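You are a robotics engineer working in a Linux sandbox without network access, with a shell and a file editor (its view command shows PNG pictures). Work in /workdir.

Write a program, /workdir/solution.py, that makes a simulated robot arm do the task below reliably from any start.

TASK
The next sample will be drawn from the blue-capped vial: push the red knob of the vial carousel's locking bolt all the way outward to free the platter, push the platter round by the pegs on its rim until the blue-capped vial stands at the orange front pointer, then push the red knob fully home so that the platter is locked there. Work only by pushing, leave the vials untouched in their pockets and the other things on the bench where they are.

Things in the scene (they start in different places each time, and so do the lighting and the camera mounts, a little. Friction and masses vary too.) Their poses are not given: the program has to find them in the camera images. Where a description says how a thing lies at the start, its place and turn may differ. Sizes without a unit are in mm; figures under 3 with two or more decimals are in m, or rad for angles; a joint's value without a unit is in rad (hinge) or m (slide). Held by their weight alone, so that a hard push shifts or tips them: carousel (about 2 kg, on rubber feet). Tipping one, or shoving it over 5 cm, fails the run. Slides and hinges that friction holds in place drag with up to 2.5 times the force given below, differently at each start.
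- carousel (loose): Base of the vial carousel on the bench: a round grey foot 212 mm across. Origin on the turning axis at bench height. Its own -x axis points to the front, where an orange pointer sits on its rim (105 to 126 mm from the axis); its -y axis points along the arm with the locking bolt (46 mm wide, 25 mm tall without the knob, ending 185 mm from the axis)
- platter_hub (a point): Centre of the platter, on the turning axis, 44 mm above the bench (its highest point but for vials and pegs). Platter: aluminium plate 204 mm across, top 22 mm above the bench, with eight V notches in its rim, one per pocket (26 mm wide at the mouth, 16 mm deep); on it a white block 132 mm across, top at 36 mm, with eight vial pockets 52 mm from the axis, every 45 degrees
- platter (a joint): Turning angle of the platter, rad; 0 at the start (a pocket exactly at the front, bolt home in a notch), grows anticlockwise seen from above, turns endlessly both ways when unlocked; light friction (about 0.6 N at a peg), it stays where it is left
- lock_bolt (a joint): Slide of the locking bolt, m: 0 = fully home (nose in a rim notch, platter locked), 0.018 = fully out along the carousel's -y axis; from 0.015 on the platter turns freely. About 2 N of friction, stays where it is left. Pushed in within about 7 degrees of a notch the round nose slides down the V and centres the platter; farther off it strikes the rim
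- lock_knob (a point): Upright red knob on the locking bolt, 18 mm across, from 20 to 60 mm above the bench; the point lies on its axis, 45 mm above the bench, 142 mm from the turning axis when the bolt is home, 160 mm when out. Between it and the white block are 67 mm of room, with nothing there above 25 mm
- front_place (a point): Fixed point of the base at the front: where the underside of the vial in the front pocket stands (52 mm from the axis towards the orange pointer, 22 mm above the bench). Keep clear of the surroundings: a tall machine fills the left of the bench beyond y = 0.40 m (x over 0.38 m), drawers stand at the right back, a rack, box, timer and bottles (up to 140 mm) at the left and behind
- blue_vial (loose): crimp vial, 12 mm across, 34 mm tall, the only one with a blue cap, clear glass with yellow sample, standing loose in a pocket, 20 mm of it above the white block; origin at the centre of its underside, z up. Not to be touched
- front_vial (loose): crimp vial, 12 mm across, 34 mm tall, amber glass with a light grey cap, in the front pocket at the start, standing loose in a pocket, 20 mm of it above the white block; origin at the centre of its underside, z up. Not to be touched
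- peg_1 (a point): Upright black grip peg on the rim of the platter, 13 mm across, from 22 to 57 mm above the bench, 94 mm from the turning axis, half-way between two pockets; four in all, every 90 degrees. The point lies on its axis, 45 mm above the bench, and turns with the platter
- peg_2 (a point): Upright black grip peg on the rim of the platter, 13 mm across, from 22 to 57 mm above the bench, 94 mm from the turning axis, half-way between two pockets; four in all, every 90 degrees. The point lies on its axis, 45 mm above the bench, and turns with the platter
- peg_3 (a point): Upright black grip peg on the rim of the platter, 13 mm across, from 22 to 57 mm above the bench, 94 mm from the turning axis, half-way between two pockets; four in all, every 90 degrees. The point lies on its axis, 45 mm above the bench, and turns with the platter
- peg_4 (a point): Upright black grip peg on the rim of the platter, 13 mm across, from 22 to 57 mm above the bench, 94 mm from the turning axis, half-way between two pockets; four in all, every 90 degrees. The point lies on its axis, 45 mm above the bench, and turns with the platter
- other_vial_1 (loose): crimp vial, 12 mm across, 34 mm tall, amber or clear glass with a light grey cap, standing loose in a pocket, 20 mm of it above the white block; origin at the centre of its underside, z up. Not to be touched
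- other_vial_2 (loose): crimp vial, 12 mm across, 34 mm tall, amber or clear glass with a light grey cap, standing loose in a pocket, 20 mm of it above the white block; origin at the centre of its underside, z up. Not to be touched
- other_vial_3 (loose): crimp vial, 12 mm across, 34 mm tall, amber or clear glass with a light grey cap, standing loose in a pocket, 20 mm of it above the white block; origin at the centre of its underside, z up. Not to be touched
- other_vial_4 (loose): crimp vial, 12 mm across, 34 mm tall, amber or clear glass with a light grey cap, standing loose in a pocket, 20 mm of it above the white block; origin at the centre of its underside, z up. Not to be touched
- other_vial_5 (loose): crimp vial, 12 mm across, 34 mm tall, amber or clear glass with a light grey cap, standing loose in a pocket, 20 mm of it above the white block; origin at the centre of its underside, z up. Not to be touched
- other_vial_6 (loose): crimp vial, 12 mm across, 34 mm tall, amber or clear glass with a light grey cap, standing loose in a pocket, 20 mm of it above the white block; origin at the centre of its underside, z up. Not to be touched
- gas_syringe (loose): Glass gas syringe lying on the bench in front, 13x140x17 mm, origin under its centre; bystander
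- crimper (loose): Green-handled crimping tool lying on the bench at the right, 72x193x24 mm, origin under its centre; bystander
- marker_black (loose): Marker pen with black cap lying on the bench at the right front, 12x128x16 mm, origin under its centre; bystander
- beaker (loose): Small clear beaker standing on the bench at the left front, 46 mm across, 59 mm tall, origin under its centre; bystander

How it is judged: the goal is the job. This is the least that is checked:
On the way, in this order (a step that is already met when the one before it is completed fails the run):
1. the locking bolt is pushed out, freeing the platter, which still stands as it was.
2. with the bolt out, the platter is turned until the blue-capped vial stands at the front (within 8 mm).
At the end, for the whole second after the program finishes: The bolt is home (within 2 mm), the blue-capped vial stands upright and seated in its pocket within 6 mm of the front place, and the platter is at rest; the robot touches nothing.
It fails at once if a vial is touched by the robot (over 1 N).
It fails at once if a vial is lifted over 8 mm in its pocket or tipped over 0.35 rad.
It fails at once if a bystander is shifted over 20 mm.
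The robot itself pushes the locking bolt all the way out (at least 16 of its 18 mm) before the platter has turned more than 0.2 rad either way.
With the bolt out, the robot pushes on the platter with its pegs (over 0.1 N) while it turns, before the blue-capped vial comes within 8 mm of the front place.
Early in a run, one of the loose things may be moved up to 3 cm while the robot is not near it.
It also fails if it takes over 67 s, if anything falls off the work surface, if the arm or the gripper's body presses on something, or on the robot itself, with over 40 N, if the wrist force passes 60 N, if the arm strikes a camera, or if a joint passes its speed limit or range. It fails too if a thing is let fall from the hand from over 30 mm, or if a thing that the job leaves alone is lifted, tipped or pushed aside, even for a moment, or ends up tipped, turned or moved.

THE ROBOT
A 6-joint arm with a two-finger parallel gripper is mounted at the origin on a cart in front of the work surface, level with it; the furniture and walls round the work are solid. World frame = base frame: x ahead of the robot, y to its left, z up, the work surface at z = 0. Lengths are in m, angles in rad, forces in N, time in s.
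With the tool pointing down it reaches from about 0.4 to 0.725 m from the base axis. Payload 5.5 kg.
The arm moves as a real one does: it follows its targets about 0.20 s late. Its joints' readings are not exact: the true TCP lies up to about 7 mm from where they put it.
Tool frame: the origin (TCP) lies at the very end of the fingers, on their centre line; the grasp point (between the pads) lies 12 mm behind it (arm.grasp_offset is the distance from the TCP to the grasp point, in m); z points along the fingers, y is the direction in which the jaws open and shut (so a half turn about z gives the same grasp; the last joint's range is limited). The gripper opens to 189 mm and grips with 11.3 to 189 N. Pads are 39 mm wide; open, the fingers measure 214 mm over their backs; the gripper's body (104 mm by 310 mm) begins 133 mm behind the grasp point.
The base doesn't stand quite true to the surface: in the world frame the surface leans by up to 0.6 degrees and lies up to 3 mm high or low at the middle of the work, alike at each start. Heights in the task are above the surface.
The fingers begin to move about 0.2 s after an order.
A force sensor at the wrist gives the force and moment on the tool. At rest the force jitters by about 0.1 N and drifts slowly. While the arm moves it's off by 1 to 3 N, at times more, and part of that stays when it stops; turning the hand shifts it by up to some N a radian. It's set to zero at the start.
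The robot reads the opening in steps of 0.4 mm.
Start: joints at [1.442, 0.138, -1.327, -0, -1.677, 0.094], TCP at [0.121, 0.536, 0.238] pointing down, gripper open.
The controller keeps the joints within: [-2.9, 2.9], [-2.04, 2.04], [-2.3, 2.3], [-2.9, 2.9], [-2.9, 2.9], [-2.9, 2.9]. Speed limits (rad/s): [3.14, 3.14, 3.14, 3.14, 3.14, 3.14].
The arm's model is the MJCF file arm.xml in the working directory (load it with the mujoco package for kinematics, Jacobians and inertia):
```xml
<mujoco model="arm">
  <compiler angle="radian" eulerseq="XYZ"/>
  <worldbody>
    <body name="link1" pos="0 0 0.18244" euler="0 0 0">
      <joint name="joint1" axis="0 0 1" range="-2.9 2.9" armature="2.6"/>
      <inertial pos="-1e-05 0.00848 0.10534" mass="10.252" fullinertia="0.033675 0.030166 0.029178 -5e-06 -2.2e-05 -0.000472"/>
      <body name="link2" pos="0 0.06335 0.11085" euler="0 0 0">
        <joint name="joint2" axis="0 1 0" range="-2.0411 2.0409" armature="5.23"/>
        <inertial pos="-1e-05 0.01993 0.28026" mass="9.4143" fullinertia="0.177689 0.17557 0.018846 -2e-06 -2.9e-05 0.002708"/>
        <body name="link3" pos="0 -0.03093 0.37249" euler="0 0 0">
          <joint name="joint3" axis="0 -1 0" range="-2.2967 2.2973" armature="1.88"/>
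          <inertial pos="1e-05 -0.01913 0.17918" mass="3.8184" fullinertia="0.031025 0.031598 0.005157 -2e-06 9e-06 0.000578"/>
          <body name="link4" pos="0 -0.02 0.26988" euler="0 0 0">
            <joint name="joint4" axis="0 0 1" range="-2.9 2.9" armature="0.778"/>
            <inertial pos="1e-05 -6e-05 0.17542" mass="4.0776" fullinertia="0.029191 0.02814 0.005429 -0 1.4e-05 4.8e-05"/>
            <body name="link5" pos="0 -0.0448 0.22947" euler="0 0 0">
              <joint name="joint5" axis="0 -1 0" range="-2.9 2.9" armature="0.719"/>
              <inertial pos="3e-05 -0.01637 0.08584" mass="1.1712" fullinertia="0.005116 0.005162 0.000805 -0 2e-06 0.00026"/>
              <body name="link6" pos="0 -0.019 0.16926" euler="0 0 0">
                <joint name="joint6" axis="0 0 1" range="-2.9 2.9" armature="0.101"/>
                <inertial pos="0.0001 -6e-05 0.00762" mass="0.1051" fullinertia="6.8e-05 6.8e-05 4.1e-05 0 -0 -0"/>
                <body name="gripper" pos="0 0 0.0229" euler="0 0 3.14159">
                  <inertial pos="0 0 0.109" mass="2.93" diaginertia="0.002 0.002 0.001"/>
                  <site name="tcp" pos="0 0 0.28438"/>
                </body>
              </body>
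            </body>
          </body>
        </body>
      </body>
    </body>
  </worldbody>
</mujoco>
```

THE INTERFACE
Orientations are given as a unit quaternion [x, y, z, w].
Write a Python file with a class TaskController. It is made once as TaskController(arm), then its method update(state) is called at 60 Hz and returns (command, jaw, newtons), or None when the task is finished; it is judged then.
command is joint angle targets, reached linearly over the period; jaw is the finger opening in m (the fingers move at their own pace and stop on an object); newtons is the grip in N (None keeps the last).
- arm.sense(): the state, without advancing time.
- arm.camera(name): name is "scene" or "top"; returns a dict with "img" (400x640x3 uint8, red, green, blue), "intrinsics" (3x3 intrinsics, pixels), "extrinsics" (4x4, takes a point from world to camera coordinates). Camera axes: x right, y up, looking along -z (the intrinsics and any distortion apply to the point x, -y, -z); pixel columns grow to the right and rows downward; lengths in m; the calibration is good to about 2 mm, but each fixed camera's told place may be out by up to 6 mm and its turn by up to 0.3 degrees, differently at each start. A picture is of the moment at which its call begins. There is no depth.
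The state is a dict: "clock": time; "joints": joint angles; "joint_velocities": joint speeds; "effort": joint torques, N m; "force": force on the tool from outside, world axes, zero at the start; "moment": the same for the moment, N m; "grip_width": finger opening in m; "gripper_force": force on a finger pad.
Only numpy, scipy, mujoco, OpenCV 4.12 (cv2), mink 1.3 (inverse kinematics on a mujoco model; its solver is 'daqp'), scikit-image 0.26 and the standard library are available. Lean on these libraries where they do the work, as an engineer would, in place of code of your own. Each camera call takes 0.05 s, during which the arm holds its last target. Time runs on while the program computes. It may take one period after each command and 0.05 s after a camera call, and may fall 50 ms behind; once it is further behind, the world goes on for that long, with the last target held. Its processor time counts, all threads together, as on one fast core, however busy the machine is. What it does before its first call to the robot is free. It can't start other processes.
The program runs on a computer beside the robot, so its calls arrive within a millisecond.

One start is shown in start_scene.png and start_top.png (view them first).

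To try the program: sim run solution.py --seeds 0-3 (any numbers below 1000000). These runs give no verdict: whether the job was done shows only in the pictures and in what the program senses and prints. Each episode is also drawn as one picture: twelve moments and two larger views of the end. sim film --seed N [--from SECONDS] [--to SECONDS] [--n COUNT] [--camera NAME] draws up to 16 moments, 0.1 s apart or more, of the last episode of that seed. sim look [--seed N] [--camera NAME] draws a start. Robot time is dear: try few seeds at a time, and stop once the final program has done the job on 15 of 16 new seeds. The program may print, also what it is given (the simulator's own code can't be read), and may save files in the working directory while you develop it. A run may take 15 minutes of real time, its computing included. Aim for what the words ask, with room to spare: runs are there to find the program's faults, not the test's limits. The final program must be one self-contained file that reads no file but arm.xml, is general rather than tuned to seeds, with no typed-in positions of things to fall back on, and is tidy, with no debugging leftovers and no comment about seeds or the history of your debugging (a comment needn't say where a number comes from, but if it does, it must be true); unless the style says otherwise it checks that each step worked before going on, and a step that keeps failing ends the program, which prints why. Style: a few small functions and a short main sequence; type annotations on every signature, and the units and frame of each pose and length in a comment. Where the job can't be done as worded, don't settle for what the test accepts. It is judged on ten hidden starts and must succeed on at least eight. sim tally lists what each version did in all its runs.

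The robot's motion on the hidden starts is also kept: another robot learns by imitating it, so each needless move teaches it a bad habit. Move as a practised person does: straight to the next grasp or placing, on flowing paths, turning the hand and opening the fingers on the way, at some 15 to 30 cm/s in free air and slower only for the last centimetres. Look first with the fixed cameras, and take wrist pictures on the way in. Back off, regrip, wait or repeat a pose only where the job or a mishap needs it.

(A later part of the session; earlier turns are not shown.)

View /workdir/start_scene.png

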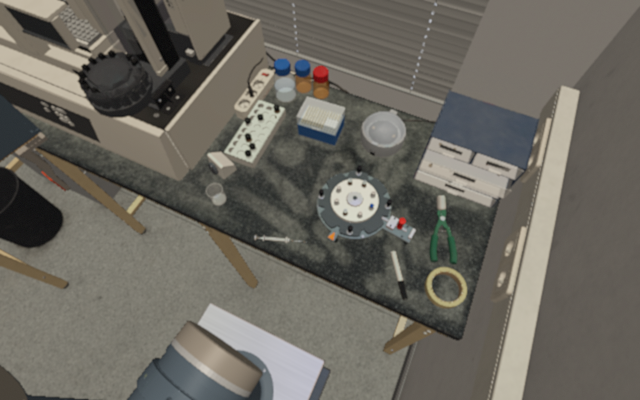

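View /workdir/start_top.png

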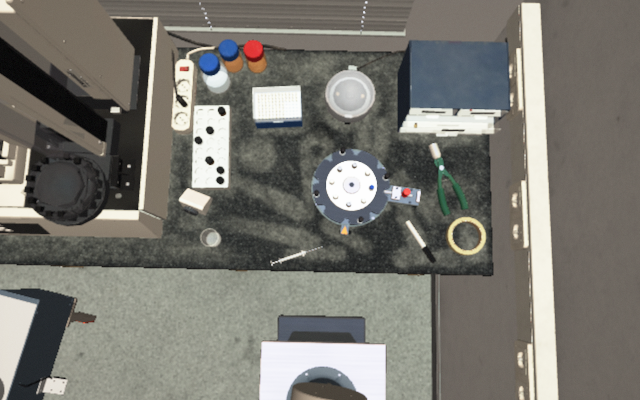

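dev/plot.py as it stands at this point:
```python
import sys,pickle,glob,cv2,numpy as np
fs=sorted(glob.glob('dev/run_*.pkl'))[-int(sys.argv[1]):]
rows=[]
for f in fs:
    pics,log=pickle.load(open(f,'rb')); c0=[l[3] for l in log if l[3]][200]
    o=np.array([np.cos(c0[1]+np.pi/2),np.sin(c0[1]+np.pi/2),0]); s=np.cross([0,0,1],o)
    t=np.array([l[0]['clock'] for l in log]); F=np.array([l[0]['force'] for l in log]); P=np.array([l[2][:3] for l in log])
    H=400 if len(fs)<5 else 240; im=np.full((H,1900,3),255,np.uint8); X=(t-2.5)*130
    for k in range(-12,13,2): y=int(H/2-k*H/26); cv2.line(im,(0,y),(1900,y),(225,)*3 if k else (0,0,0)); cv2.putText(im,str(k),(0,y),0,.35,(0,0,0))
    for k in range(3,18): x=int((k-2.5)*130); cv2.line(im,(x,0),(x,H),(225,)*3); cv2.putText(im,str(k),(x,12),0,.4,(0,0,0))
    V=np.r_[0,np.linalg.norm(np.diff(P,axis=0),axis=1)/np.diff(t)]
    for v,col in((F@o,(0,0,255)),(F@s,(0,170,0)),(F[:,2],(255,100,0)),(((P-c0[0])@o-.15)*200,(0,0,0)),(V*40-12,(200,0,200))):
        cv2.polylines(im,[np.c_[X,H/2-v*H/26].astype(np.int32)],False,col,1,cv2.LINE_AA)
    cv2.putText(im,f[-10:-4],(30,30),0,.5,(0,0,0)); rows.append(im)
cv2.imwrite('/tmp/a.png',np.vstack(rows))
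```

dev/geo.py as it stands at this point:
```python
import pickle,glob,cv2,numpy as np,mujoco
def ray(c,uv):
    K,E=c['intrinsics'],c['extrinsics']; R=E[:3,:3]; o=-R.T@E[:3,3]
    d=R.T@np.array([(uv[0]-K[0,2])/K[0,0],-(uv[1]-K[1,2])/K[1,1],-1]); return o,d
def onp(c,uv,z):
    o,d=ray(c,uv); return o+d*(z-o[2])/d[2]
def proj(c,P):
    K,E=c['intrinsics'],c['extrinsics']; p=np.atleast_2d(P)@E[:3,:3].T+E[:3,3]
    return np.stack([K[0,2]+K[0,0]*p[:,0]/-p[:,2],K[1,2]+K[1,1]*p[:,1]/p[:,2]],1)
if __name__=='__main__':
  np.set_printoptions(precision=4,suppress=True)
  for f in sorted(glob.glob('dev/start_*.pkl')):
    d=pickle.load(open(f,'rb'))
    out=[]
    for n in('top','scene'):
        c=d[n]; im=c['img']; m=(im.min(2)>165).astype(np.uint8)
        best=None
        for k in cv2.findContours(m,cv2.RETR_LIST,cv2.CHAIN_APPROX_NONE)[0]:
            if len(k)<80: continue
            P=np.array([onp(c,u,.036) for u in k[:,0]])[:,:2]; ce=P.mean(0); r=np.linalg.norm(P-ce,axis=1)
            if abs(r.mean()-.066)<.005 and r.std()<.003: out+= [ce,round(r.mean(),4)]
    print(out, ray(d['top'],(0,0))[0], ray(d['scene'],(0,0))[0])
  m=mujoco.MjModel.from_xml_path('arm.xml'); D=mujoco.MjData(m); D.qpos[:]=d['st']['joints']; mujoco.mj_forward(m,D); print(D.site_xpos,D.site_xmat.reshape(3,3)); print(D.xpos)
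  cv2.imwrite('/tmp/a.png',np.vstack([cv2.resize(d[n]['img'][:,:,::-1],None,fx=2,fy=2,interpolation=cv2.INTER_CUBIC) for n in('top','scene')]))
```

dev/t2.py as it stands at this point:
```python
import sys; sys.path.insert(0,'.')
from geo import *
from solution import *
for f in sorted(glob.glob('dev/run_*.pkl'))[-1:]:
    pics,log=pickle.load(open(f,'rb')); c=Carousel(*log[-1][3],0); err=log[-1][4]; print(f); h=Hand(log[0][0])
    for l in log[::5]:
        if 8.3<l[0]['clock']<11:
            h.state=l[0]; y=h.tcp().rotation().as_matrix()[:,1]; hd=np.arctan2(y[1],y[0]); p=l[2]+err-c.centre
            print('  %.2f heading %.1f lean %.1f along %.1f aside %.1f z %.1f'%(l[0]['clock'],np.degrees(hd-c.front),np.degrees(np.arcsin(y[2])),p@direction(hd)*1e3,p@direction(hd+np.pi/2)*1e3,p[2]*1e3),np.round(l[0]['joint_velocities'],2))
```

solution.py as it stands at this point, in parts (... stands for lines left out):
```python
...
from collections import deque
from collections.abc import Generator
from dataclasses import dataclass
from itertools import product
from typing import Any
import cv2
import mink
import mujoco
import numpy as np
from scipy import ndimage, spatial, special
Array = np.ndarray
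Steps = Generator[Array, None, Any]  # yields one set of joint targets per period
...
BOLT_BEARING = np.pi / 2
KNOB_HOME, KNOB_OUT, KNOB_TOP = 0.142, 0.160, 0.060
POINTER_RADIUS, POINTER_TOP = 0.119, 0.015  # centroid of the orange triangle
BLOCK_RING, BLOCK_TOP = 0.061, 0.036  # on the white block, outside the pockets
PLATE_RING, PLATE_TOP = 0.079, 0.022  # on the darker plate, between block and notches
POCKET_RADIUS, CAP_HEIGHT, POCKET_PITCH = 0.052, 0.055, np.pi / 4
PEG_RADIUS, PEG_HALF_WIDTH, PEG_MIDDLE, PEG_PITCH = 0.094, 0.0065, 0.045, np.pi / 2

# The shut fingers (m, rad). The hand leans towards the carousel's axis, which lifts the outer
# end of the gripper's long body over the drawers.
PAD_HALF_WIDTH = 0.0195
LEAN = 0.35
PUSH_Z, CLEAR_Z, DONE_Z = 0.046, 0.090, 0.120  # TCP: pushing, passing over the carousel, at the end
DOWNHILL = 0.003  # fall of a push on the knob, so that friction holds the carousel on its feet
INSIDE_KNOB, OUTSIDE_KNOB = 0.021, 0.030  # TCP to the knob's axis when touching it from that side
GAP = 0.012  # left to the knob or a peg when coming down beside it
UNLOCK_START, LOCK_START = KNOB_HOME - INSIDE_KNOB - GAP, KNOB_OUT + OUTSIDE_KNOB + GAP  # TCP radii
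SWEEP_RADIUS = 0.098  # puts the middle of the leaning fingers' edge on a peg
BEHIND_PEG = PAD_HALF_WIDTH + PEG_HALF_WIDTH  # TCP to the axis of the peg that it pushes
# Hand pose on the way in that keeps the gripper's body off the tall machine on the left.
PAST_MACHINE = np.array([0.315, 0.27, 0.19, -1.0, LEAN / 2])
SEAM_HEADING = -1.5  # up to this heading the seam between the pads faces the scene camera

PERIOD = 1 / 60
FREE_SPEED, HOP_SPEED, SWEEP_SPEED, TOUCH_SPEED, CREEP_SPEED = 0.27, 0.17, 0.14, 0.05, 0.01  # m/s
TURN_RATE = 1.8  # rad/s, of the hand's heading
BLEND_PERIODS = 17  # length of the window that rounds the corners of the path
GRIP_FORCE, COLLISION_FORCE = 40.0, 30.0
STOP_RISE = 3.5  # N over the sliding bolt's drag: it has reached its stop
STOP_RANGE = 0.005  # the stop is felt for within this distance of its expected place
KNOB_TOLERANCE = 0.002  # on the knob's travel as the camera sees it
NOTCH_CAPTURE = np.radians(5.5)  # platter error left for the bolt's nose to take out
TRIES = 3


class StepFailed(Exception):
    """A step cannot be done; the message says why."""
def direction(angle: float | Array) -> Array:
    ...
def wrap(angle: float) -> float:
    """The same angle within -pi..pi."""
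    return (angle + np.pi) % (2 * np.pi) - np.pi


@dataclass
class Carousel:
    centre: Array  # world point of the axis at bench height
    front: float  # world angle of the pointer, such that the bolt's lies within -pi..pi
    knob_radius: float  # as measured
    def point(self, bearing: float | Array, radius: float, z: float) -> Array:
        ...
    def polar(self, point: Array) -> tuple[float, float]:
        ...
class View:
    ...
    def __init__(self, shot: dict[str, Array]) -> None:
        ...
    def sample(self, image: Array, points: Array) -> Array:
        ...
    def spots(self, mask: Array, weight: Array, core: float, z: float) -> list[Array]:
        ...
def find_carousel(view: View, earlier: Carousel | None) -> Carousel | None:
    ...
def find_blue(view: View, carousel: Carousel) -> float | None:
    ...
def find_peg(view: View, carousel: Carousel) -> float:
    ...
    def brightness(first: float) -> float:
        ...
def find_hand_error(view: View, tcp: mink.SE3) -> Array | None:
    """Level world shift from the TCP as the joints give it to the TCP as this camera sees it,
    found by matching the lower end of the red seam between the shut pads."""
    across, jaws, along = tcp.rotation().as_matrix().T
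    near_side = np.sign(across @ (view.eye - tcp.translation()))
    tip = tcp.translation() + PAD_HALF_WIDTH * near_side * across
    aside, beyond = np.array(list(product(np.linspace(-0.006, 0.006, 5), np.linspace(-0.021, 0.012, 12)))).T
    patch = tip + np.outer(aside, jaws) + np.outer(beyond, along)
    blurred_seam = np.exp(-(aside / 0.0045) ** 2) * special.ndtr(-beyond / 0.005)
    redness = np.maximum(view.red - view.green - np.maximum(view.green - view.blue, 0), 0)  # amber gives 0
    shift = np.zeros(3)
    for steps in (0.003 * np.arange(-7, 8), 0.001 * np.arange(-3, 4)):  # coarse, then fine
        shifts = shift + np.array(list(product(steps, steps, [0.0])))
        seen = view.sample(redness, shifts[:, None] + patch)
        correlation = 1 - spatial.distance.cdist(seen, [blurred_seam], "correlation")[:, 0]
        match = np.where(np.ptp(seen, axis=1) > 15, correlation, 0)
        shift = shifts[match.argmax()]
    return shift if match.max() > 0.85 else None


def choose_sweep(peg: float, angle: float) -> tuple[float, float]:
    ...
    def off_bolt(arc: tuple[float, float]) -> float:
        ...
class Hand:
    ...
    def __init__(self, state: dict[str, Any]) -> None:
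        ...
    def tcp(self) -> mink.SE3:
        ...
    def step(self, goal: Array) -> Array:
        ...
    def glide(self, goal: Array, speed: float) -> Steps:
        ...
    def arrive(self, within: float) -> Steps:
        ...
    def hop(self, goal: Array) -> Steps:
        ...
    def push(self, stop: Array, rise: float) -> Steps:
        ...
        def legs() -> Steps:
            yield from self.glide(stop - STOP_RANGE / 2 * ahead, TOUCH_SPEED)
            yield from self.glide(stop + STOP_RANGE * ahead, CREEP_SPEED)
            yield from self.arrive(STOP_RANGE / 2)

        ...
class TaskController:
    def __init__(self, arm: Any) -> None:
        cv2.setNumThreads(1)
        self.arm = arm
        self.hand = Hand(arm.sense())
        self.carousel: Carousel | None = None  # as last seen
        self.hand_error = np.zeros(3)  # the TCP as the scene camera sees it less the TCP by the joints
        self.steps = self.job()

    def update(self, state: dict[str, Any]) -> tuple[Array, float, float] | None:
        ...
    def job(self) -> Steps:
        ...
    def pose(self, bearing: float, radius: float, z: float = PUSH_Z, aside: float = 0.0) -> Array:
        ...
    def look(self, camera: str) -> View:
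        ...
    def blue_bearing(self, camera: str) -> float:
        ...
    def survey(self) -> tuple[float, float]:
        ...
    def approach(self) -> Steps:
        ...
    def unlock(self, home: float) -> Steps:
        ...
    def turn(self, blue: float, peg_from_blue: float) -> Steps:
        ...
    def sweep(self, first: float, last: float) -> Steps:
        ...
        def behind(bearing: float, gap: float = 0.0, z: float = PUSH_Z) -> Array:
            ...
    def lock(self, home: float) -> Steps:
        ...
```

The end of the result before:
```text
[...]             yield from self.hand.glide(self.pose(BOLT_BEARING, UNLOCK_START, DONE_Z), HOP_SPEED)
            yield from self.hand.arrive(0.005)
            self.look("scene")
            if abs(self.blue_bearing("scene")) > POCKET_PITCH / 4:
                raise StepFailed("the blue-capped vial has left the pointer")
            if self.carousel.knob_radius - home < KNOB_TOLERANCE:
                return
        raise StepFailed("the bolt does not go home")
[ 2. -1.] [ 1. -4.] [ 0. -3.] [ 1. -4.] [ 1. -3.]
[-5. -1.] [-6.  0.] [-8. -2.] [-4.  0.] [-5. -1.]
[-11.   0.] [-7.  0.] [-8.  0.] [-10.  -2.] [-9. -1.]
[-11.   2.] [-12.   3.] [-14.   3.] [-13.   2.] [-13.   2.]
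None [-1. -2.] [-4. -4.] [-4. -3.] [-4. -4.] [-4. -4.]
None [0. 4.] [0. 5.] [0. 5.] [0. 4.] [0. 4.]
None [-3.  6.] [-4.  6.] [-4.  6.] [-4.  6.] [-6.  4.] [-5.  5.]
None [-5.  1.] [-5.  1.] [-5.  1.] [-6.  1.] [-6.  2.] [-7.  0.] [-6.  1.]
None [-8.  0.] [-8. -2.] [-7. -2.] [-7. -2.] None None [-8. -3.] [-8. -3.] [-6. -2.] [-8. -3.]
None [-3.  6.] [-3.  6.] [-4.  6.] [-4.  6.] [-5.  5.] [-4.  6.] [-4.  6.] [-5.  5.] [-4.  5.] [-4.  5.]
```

```bash
cd /workdir; cat solution.py dev/tail.py > dev/dbg.py; sim run dev/dbg.py --seeds 100-103; python dev/plot.py 4; python dev/clear.py 4
```

View /tmp/a.png

```text
seed 100: ran (12.18 s, 0.05 s of it while the program computed)
  peaks (forces smoothed over 0.04 s; joint_speed as a share of its limit): {'wrist_N': 14.24, 'joint_speed': 0.35}
  printed:
    t0.05 centre [555.4 -72.8] yaw -26.1 knob 141.9
       blue 44.8
    t0.15 centre [561.4 -63. ] yaw -25.6 knob 143.4
    t3.10 centre [561.4 -63. ] yaw -25.6 knob 143.5
       hand error [0. 3.]
    t5.12 centre [561.3 -62.9] yaw -25.6 knob 161.6
       hand error [ 0. -1.]
       blue 1.5
    t10.78 centre [561.3 -62.9] yaw -25.6 knob 143.5
       blue 1.6
    The blue-capped vial stands at the pointer and the bolt is home.
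    /workdir/dev/run_1799219925188869795.pkl
seed 101: ran (11.85 s)
  peaks (forces smoothed over 0.04 s; joint_speed as a share of its limit): {'wrist_N': 13.99, 'joint_speed': 0.39}
  printed:
    t0.00 centre [527.5  19.9] yaw 5.3 knob 141.1
       blue 44.6
    t0.10 centre [526.6  26.3] yaw 6.0 knob 142.4
    t2.78 centre [526.6  26.3] yaw 6.0 knob 142.3
       hand error [-4.  4.]
    t5.02 centre [526.6  25.9] yaw 5.9 knob 160.1
       hand error [-3.  7.]
       blue -0.1
    t10.45 centre [526.6  25.8] yaw 5.9 knob 142.2
       blue -0.1
    The blue-capped vial stands at the pointer and the bolt is home.
    /workdir/dev/run_1799219922779720576.pkl
seed 102: ran (13.01 s, 0.06 s of it while the program computed)
  peaks (forces smoothed over 0.04 s; joint_speed as a share of its limit): {'wrist_N': 15.45, 'joint_speed': 0.52}
  printed:
    t0.06 centre [571.1 -51.6] yaw -11.2 knob 142.9
       blue -90.5
    t0.16 centre [561.7 -54.4] yaw -11.0 knob 143.2
    t3.12 centre [561.7 -54.4] yaw -11.0 knob 143.2
       hand error [-4.  2.]
    t5.19 centre [561.7 -54.9] yaw -11.0 knob 160.9
       hand error [-7.  1.]
       blue -1.1
    t11.61 centre [561.9 -54.9] yaw -11.0 knob 143.2
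       blue -0.8
    The blue-capped vial stands at the pointer and the bolt is home.
    /workdir/dev/run_1799219925454966136.pkl
seed 103: ran (14.73 s, 0.05 s of it while the program computed)
  peaks (forces smoothed over 0.04 s; joint_speed as a share of its limit): {'wrist_N': 7.58, 'joint_speed': 0.73}
  printed:
    t0.05 centre [515.   20.5] yaw 20.7 knob 141.3
       blue -180.0
    t0.15 centre [511.6   5.1] yaw 20.8 knob 141.4
    t2.88 centre [511.6   5.1] yaw 20.8 knob 141.4
       hand error [-6. -3.]
    t4.98 centre [512.    4.2] yaw 21.2 knob 160.2
       hand error [-7. -3.]
       blue 0.3
    t13.33 centre [512.2   4.2] yaw 21.0 knob 141.5
       blue 0.0
    The blue-capped vial stands at the pointer and the bolt is home.
    /workdir/dev/run_1799219926082490631.pkl
seed 100 drawn, picture: /workdir/pics/film_25_100.png
seed 101 drawn, picture: /workdir/pics/film_25_101.png
seed 102 drawn, picture: /workdir/pics/film_25_102.png
seed 103 drawn, picture: /workdir/pics/film_25_103.png
4 run
720576 vial 19 block 18 drawers 76 machine 28 zmin 43 q6 [-0.08  0.58] q3 -1.84 peg first <4mm at t=6.37 max gap 0.17
      at t [6.55 6.58 2.25]
869795 vial 21 block 21 drawers 63 machine 28 zmin 41 q6 [0.09 0.89] q3 -1.88 peg first <4mm at t=6.45 max gap 0.17
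      at t [6.82 6.27 1.07]
966136 vial 19 block 18 drawers 86 machine 32 zmin 42 q6 [0.02 1.43] q3 -1.87 peg first <4mm at t=6.92 max gap 0.17
      at t [8.07 8.44 1.08]
490631 vial 12 block 11 drawers 51 machine 35 zmin 38 q6 [-2.47  1.07] q3 -2.01 peg first <4mm at t=6.70 max gap 0.17
      at t [ 8.35 11.57  1.07]
```

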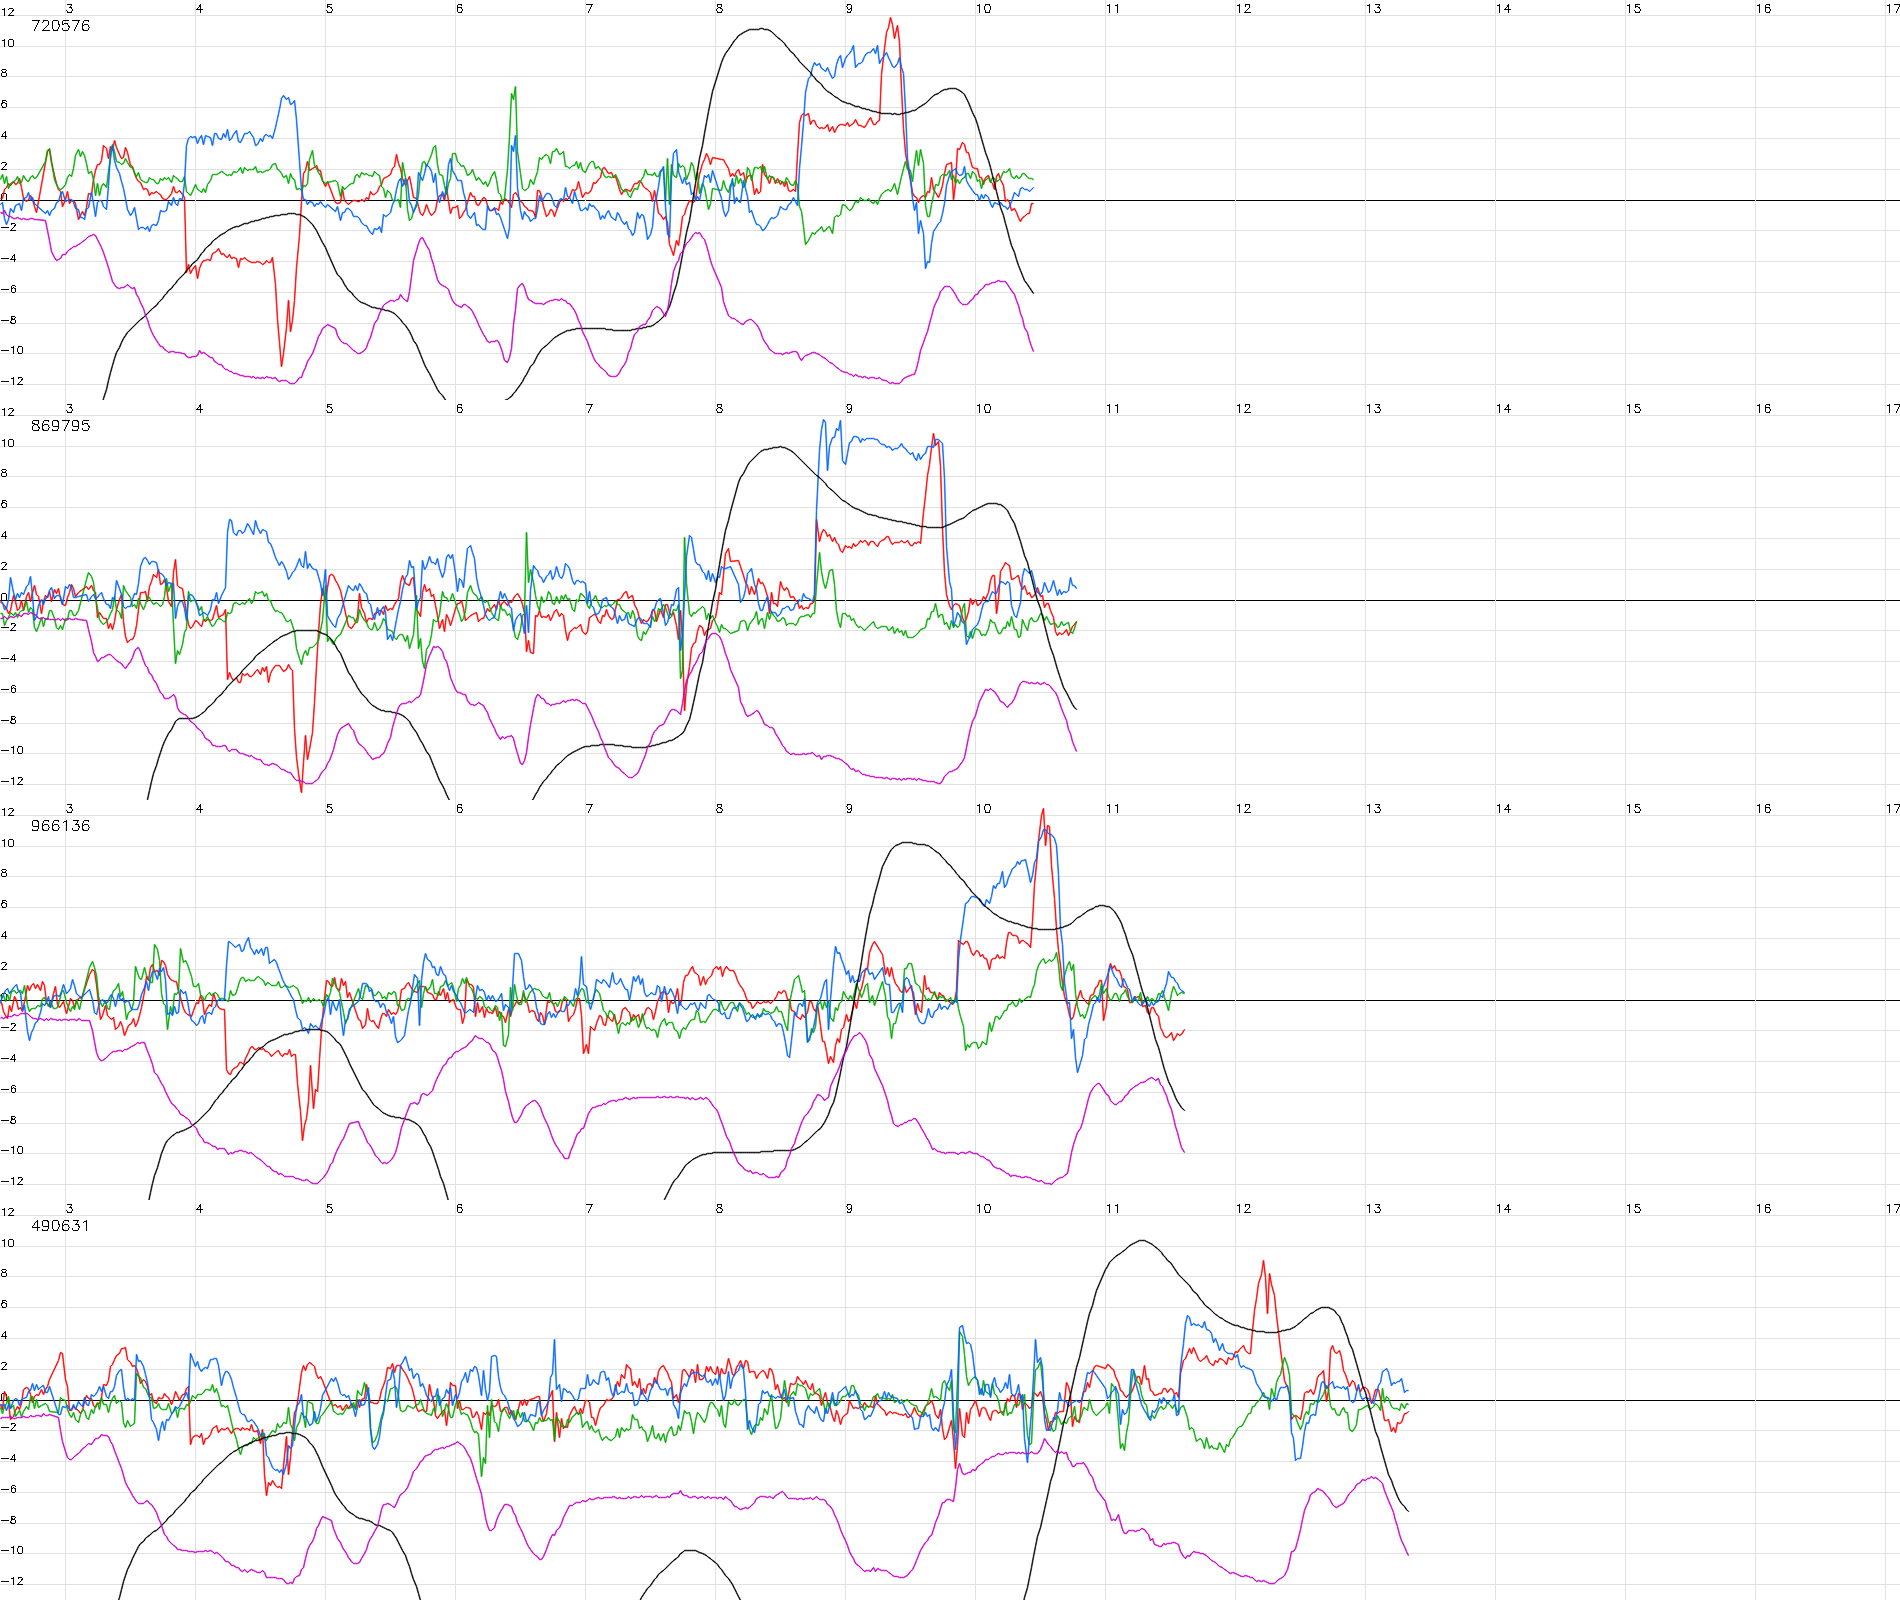

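```bash
cd /workdir; cat > dev/t2.py <<'E'
import sys; sys.path.insert(0,'.')
from geo import *
from solution import *
np.set_printoptions(precision=1,suppress=True,linewidth=200)
for f in sorted(glob.glob('dev/run_*.pkl'))[-int(sys.argv[1]):]:
    pics,log=pickle.load(open(f,'rb')); c=Carousel(*log[220][3],0); err=log[220][4]; print(f[-10:])
    L=[l for l in log[::4] if 3.7<l[0]['clock']<4.95]
    print('r ',np.array([c.polar(l[2]+err)[1]*1e3 for l in L])); print('z ',np.array([l[2][2]*1e3 for l in L])); print('Fz',np.array([l[0]['force'][2] for l in L]))
E
python dev/t2.py 4
```

```text
720576.pkl
r  [112.9 116.1 119.4 122.6 125.6 129.  132.  134.3 135.9 137.1 138.1 138.9 139.6 140.3 140.8 141.1 140.8 139.3 135.7]
z  [49.4 47.3 46.  45.2 44.6 44.2 43.8 43.6 43.4 43.2 43.2 43.1 43.  43.1 43.  43.  43.  43.  43.1]
Fz [-0.7 -0.1 -0.4  3.5  4.2  3.6  3.6  3.9  3.8  3.8  4.4  3.6  4.2  4.   6.6  6.2  2.5 -0.3 -0.2]
869795.pkl
r  [ 95.6 102.6 107.7 108.9 108.8 110.3 112.9 115.9 119.  122.  125.1 128.1 130.7 132.9 135.  136.4 137.3 137.5 137.4]
z  [90.  83.5 75.6 68.1 61.6 55.8 51.7 48.8 46.3 44.1 42.9 42.3 42.  41.9 42.1 42.2 42.2 42.2 42.2]
Fz [ 1.9  0.9 -1.2 -0.6  0.3 -1.  -0.6 -0.2  4.4  4.2  4.4  4.2  4.6  3.7  2.2  1.4  2.2  3.2  2. ]
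966136.pkl
r  [ 96.8 103.2 105.6 106.6 108.4 110.9 114.2 117.8 121.2 124.5 128.  131.2 133.8 135.7 137.  137.9 138.6 139.1 139.3]
z  [85.1 77.2 69.5 62.8 56.3 51.5 48.7 47.  45.7 44.6 43.6 42.8 42.1 41.6 41.7 41.8 42.  42.1 42.1]
Fz [ 2.1 -1.  -0.9  0.6 -1.4 -1.  -1.   0.1  3.8  3.5  3.7  3.   2.9  2.5  1.7  0.5 -1.1 -1.9 -1.6]
490631.pkl
r  [109.  111.6 114.6 117.8 121.  124.  127.  129.9 132.4 134.5 136.  137.1 138.2 139.  139.6 140.  139.7 138.4 134.8]
z  [57.5 52.2 49.1 47.2 45.5 43.9 42.3 40.8 40.2 40.4 40.8 41.2 41.7 42.  42.  42.1 42.1 42.5 44.3]
Fz [-2.6 -1.2 -0.4  0.2  2.7  1.9  2.7  2.3  1.9  0.2 -1.  -1.4 -2.2 -4.1 -4.7 -3.  -0.4 -1.1 -0.8]
```

```bash
cd /workdir; python - <<'E'
s=open('solution.py').read()
def rep(a,b):
    global s
    assert s.count(a)==1,a
    s=s.replace(a,b)
rep("stop + STOP_RANGE * ahead, CREEP_SPEED)","stop + STOP_RANGE * ahead - [0, 0, DOWNHILL, 0, 0], CREEP_SPEED)")
rep("# fall of a push on the knob, so that friction holds the carousel on its feet","# fall of each leg of a push on the knob, which holds the carousel on its feet")
rep("# up to this heading the seam between the pads faces the scene camera","# at greater headings the seam between the pads faces the scene camera")
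rep("GRIP_FORCE, COLLISION_FORCE = 40.0, 30.0\n","GRIP_FORCE, COLLISION_FORCE = 40.0, 30.0  # N\n")
rep("# the stop is felt for within this distance of its expected place","# m either side of its expected place within which the stop is felt for")
rep("# on the knob's travel as the camera sees it","# m, on the knob's travel as the camera sees it")
rep("PERIOD = 1 / 60\n","PERIOD = 1 / 60  # s\n")
rep("knob_radius: float  # as measured","knob_radius: float  # m, as measured")
rep("# the TCP as the scene camera sees it less the TCP by the joints","# m, world: TCP seen by the scene camera less TCP by the joints")
rep('''    aside, beyond = np.array(list(product(np.linspace(-0.006, 0.006, 5), np.linspace(-0.021, 0.012, 12)))).T
''','''    grid = product(np.linspace(-0.006, 0.006, 5), np.linspace(-0.021, 0.012, 12))
    aside, beyond = np.array(list(grid)).T  # m from the seam's end, along the tool's y and z
''')
open('solution.py','w').write(s)
E
sim run solution.py --seeds 200-207
```

```text
seed 200: ran (15.29 s, 0.56 s of it while the program computed)
  peaks (forces smoothed over 0.04 s; joint_speed as a share of its limit): {'wrist_N': 19.24, 'joint_speed': 0.7}
  printed:
    The blue-capped vial stands at the pointer and the bolt is home.
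seed 201: ran (13.07 s, 0.5 s of it while the program computed)
  peaks (forces smoothed over 0.04 s; joint_speed as a share of its limit): {'wrist_N': 15.12, 'joint_speed': 0.57}
  printed:
    The blue-capped vial stands at the pointer and the bolt is home.
seed 202: ran (14.25 s, 0.57 s of it while the program computed)
  peaks (forces smoothed over 0.04 s; joint_speed as a share of its limit): {'wrist_N': 14.39, 'joint_speed': 0.56}
  printed:
    The blue-capped vial stands at the pointer and the bolt is home.
seed 203: ran (13.32 s, 0.57 s of it while the program computed)
  peaks (forces smoothed over 0.04 s; joint_speed as a share of its limit): {'wrist_N': 14.11, 'joint_speed': 0.54}
  printed:
    The blue-capped vial stands at the pointer and the bolt is home.
seed 204: ran (14.73 s)
  peaks (forces smoothed over 0.04 s; joint_speed as a share of its limit): {'wrist_N': 15.65, 'joint_speed': 0.69}
  printed:
    The blue-capped vial stands at the pointer and the bolt is home.
seed 205: ran (14.92 s)
  peaks (forces smoothed over 0.04 s; joint_speed as a share of its limit): {'wrist_N': 19.0, 'joint_speed': 0.71}
  printed:
    The blue-capped vial stands at the pointer and the bolt is home.
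seed 206: ran (13.06 s, 0.21 s of it while the program computed)
  peaks (forces smoothed over 0.04 s; joint_speed as a share of its limit): {'wrist_N': 20.43, 'joint_speed': 0.55}
  printed:
    The blue-capped vial stands at the pointer and the bolt is home.
seed 207: ran (14.98 s)
  peaks (forces smoothed over 0.04 s; joint_speed as a share of its limit): {'wrist_N': 17.55, 'joint_speed': 0.73}
  printed:
    The blue-capped vial stands at the pointer and the bolt is home.
seed 200 drawn, picture: /workdir/pics/film_33_200.png
seed 201 drawn, picture: /workdir/pics/film_33_201.png
seed 202 drawn, picture: /workdir/pics/film_33_202.png
seed 203 drawn, picture: /workdir/pics/film_33_203.png
seed 204 drawn, picture: /workdir/pics/film_33_204.png
seed 205 drawn, picture: /workdir/pics/film_33_205.png
seed 206 drawn, picture: /workdir/pics/film_33_206.png
seed 207 drawn, picture: /workdir/pics/film_33_207.png
8 run
```

```bash
cd /workdir; cat > dev/ends.py <<'E'
import sys,glob,cv2,numpy as np
t=[]
for s in range(int(sys.argv[1]),int(sys.argv[1])+8):
    im=cv2.imread(sorted(glob.glob(f'pics/film_*_{s}.png'))[-1])[675:,600:]
    c=cv2.resize(im[130:330,200:440],None,fx=2,fy=2,interpolation=cv2.INTER_CUBIC); cv2.putText(c,str(s),(5,20),0,.7,(0,255,255),2); t.append(c)
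cv2.imwrite('/tmp/a.png',np.vstack([np.hstack(t[:4]),np.hstack(t[4:])]))
E
python dev/ends.py 200; sim film --seed 200 --from 0 --to 5.5 --n 16
```

View /tmp/a.png

```text
picture: /workdir/pics/part_1_200.png
```

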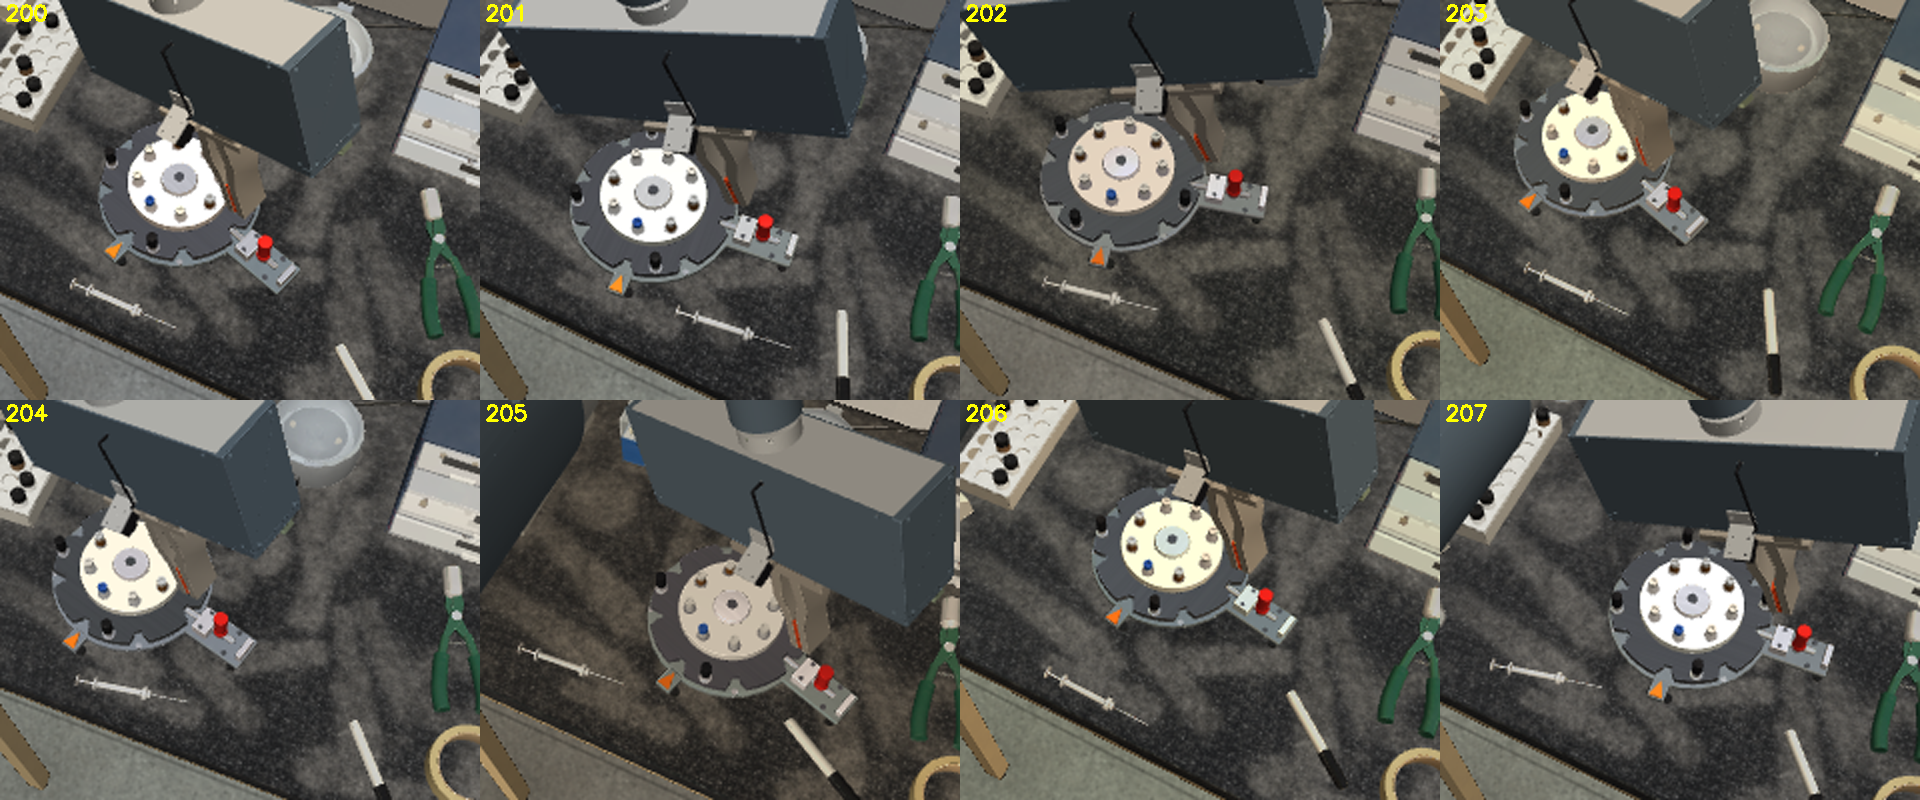

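View /workdir/pics/part_1_200.png

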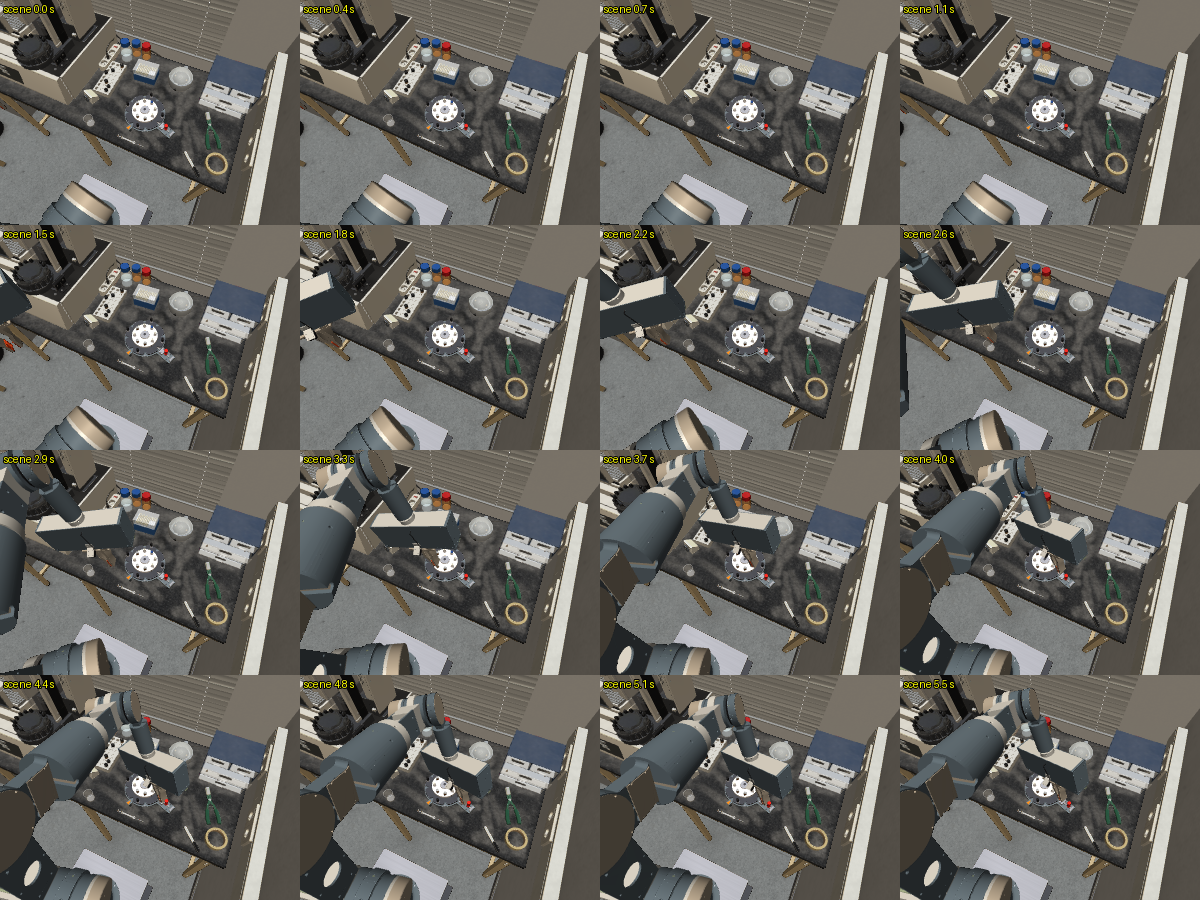

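```bash
cd /workdir; sim run solution.py --seeds 208-215 | grep -v drawn; python dev/ends.py 208; sim tally
```

View /tmp/a.png

```text
seed 208: ran (14.7 s)
  peaks (forces smoothed over 0.04 s; joint_speed as a share of its limit): {'wrist_N': 17.33, 'joint_speed': 0.73}
  printed:
    The blue-capped vial stands at the pointer and the bolt is home.
seed 209: ran (12.44 s, 0.61 s of it while the program computed)
  peaks (forces smoothed over 0.04 s; joint_speed as a share of its limit): {'wrist_N': 11.63, 'joint_speed': 0.35}
  printed:
    The blue-capped vial stands at the pointer and the bolt is home.
seed 210: ran (15.42 s, 0.57 s of it while the program computed)
  peaks (forces smoothed over 0.04 s; joint_speed as a share of its limit): {'wrist_N': 13.18, 'joint_speed': 0.73}
  printed:
    The blue-capped vial stands at the pointer and the bolt is home.
seed 211: ran (13.63 s, 0.25 s of it while the program computed)
  peaks (forces smoothed over 0.04 s; joint_speed as a share of its limit): {'wrist_N': 16.09, 'joint_speed': 0.54}
  printed:
    The blue-capped vial stands at the pointer and the bolt is home.
seed 212: ran (12.62 s)
  peaks (forces smoothed over 0.04 s; joint_speed as a share of its limit): {'wrist_N': 11.17, 'joint_speed': 0.59}
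  printed:
    The blue-capped vial stands at the pointer and the bolt is home.
seed 213: ran (14.57 s)
  peaks (forces smoothed over 0.04 s; joint_speed as a share of its limit): {'wrist_N': 18.67, 'joint_speed': 0.71}
  printed:
    The blue-capped vial stands at the pointer and the bolt is home.
seed 214: ran (12.88 s, 0.07 s of it while the program computed)
  peaks (forces smoothed over 0.04 s; joint_speed as a share of its limit): {'wrist_N': 11.26, 'joint_speed': 0.52}
  printed:
    The blue-capped vial stands at the pointer and the bolt is home.
seed 215: ran (11.7 s)
  peaks (forces smoothed over 0.04 s; joint_speed as a share of its limit): {'wrist_N': 10.2, 'joint_speed': 0.62}
  printed:
    The blue-capped vial stands at the pointer and the bolt is home.
8 run
version 1, dev/probe0.py: 8 runs, on seeds 0-7; peak wrist force 0 N, highest fall 0 mm, largest shift of a thing to be left alone 0 mm
version 2, dev/probe1.py: 1 runs, on seeds 0; peak wrist force 3 N, highest fall 0 mm, largest shift of a thing to be left alone 0 mm
version 3, dev/dbg.py: 2 runs, on seeds 0-1; peak wrist force 11 N, highest fall 0 mm, largest shift of a thing to be left alone 0 mm
version 4, dev/dbg.py: 4 runs, on seeds 0,8,11,22; peak wrist force 15 N, highest fall 0 mm, largest shift of a thing to be left alone 0 mm
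version 5, dev/dbg.py: 4 runs, on seeds 10,14,20,23; peak wrist force 17 N, highest fall 0 mm, largest shift of a thing to be left alone 0 mm
version 6, dev/dbg.py: 2 runs, on seeds 14-15; peak wrist force 12 N, highest fall 0 mm, largest shift of a thing to be left alone 0 mm
version 7, dev/dbg.py: 4 runs, on seeds 100-103; peak wrist force 15 N, highest fall 0 mm, largest shift of a thing to be left alone 0 mm
version 8, solution.py as it stands: 16 runs, on seeds 200-215; peak wrist force 20 N, highest fall 0 mm, largest shift of a thing to be left alone 0 mm
```

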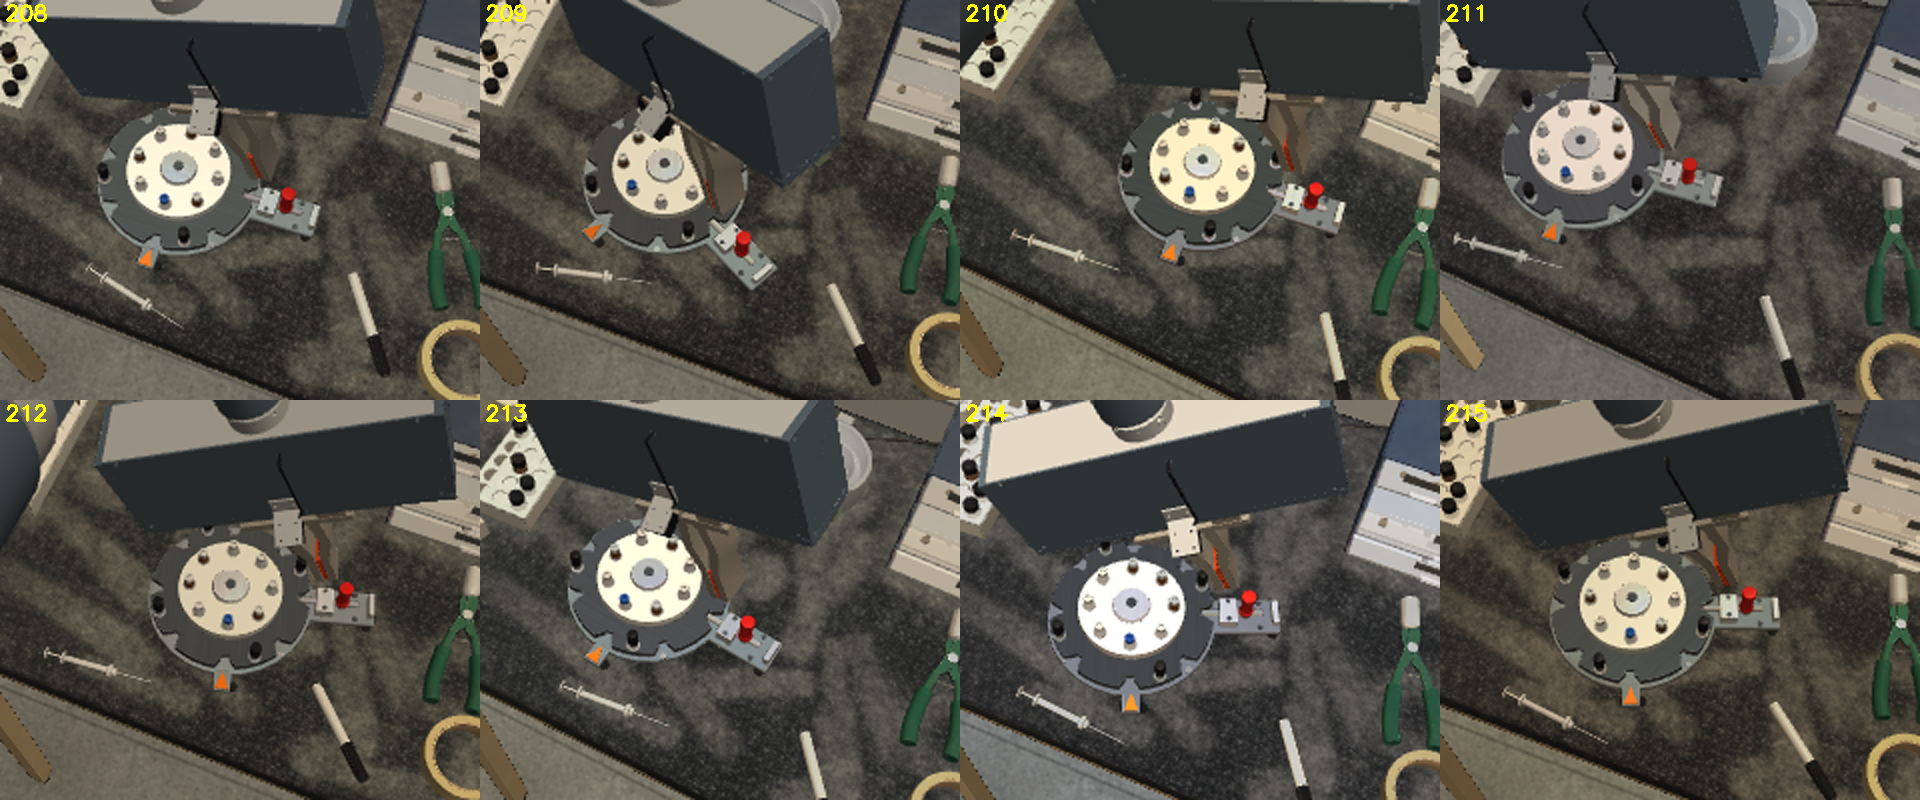

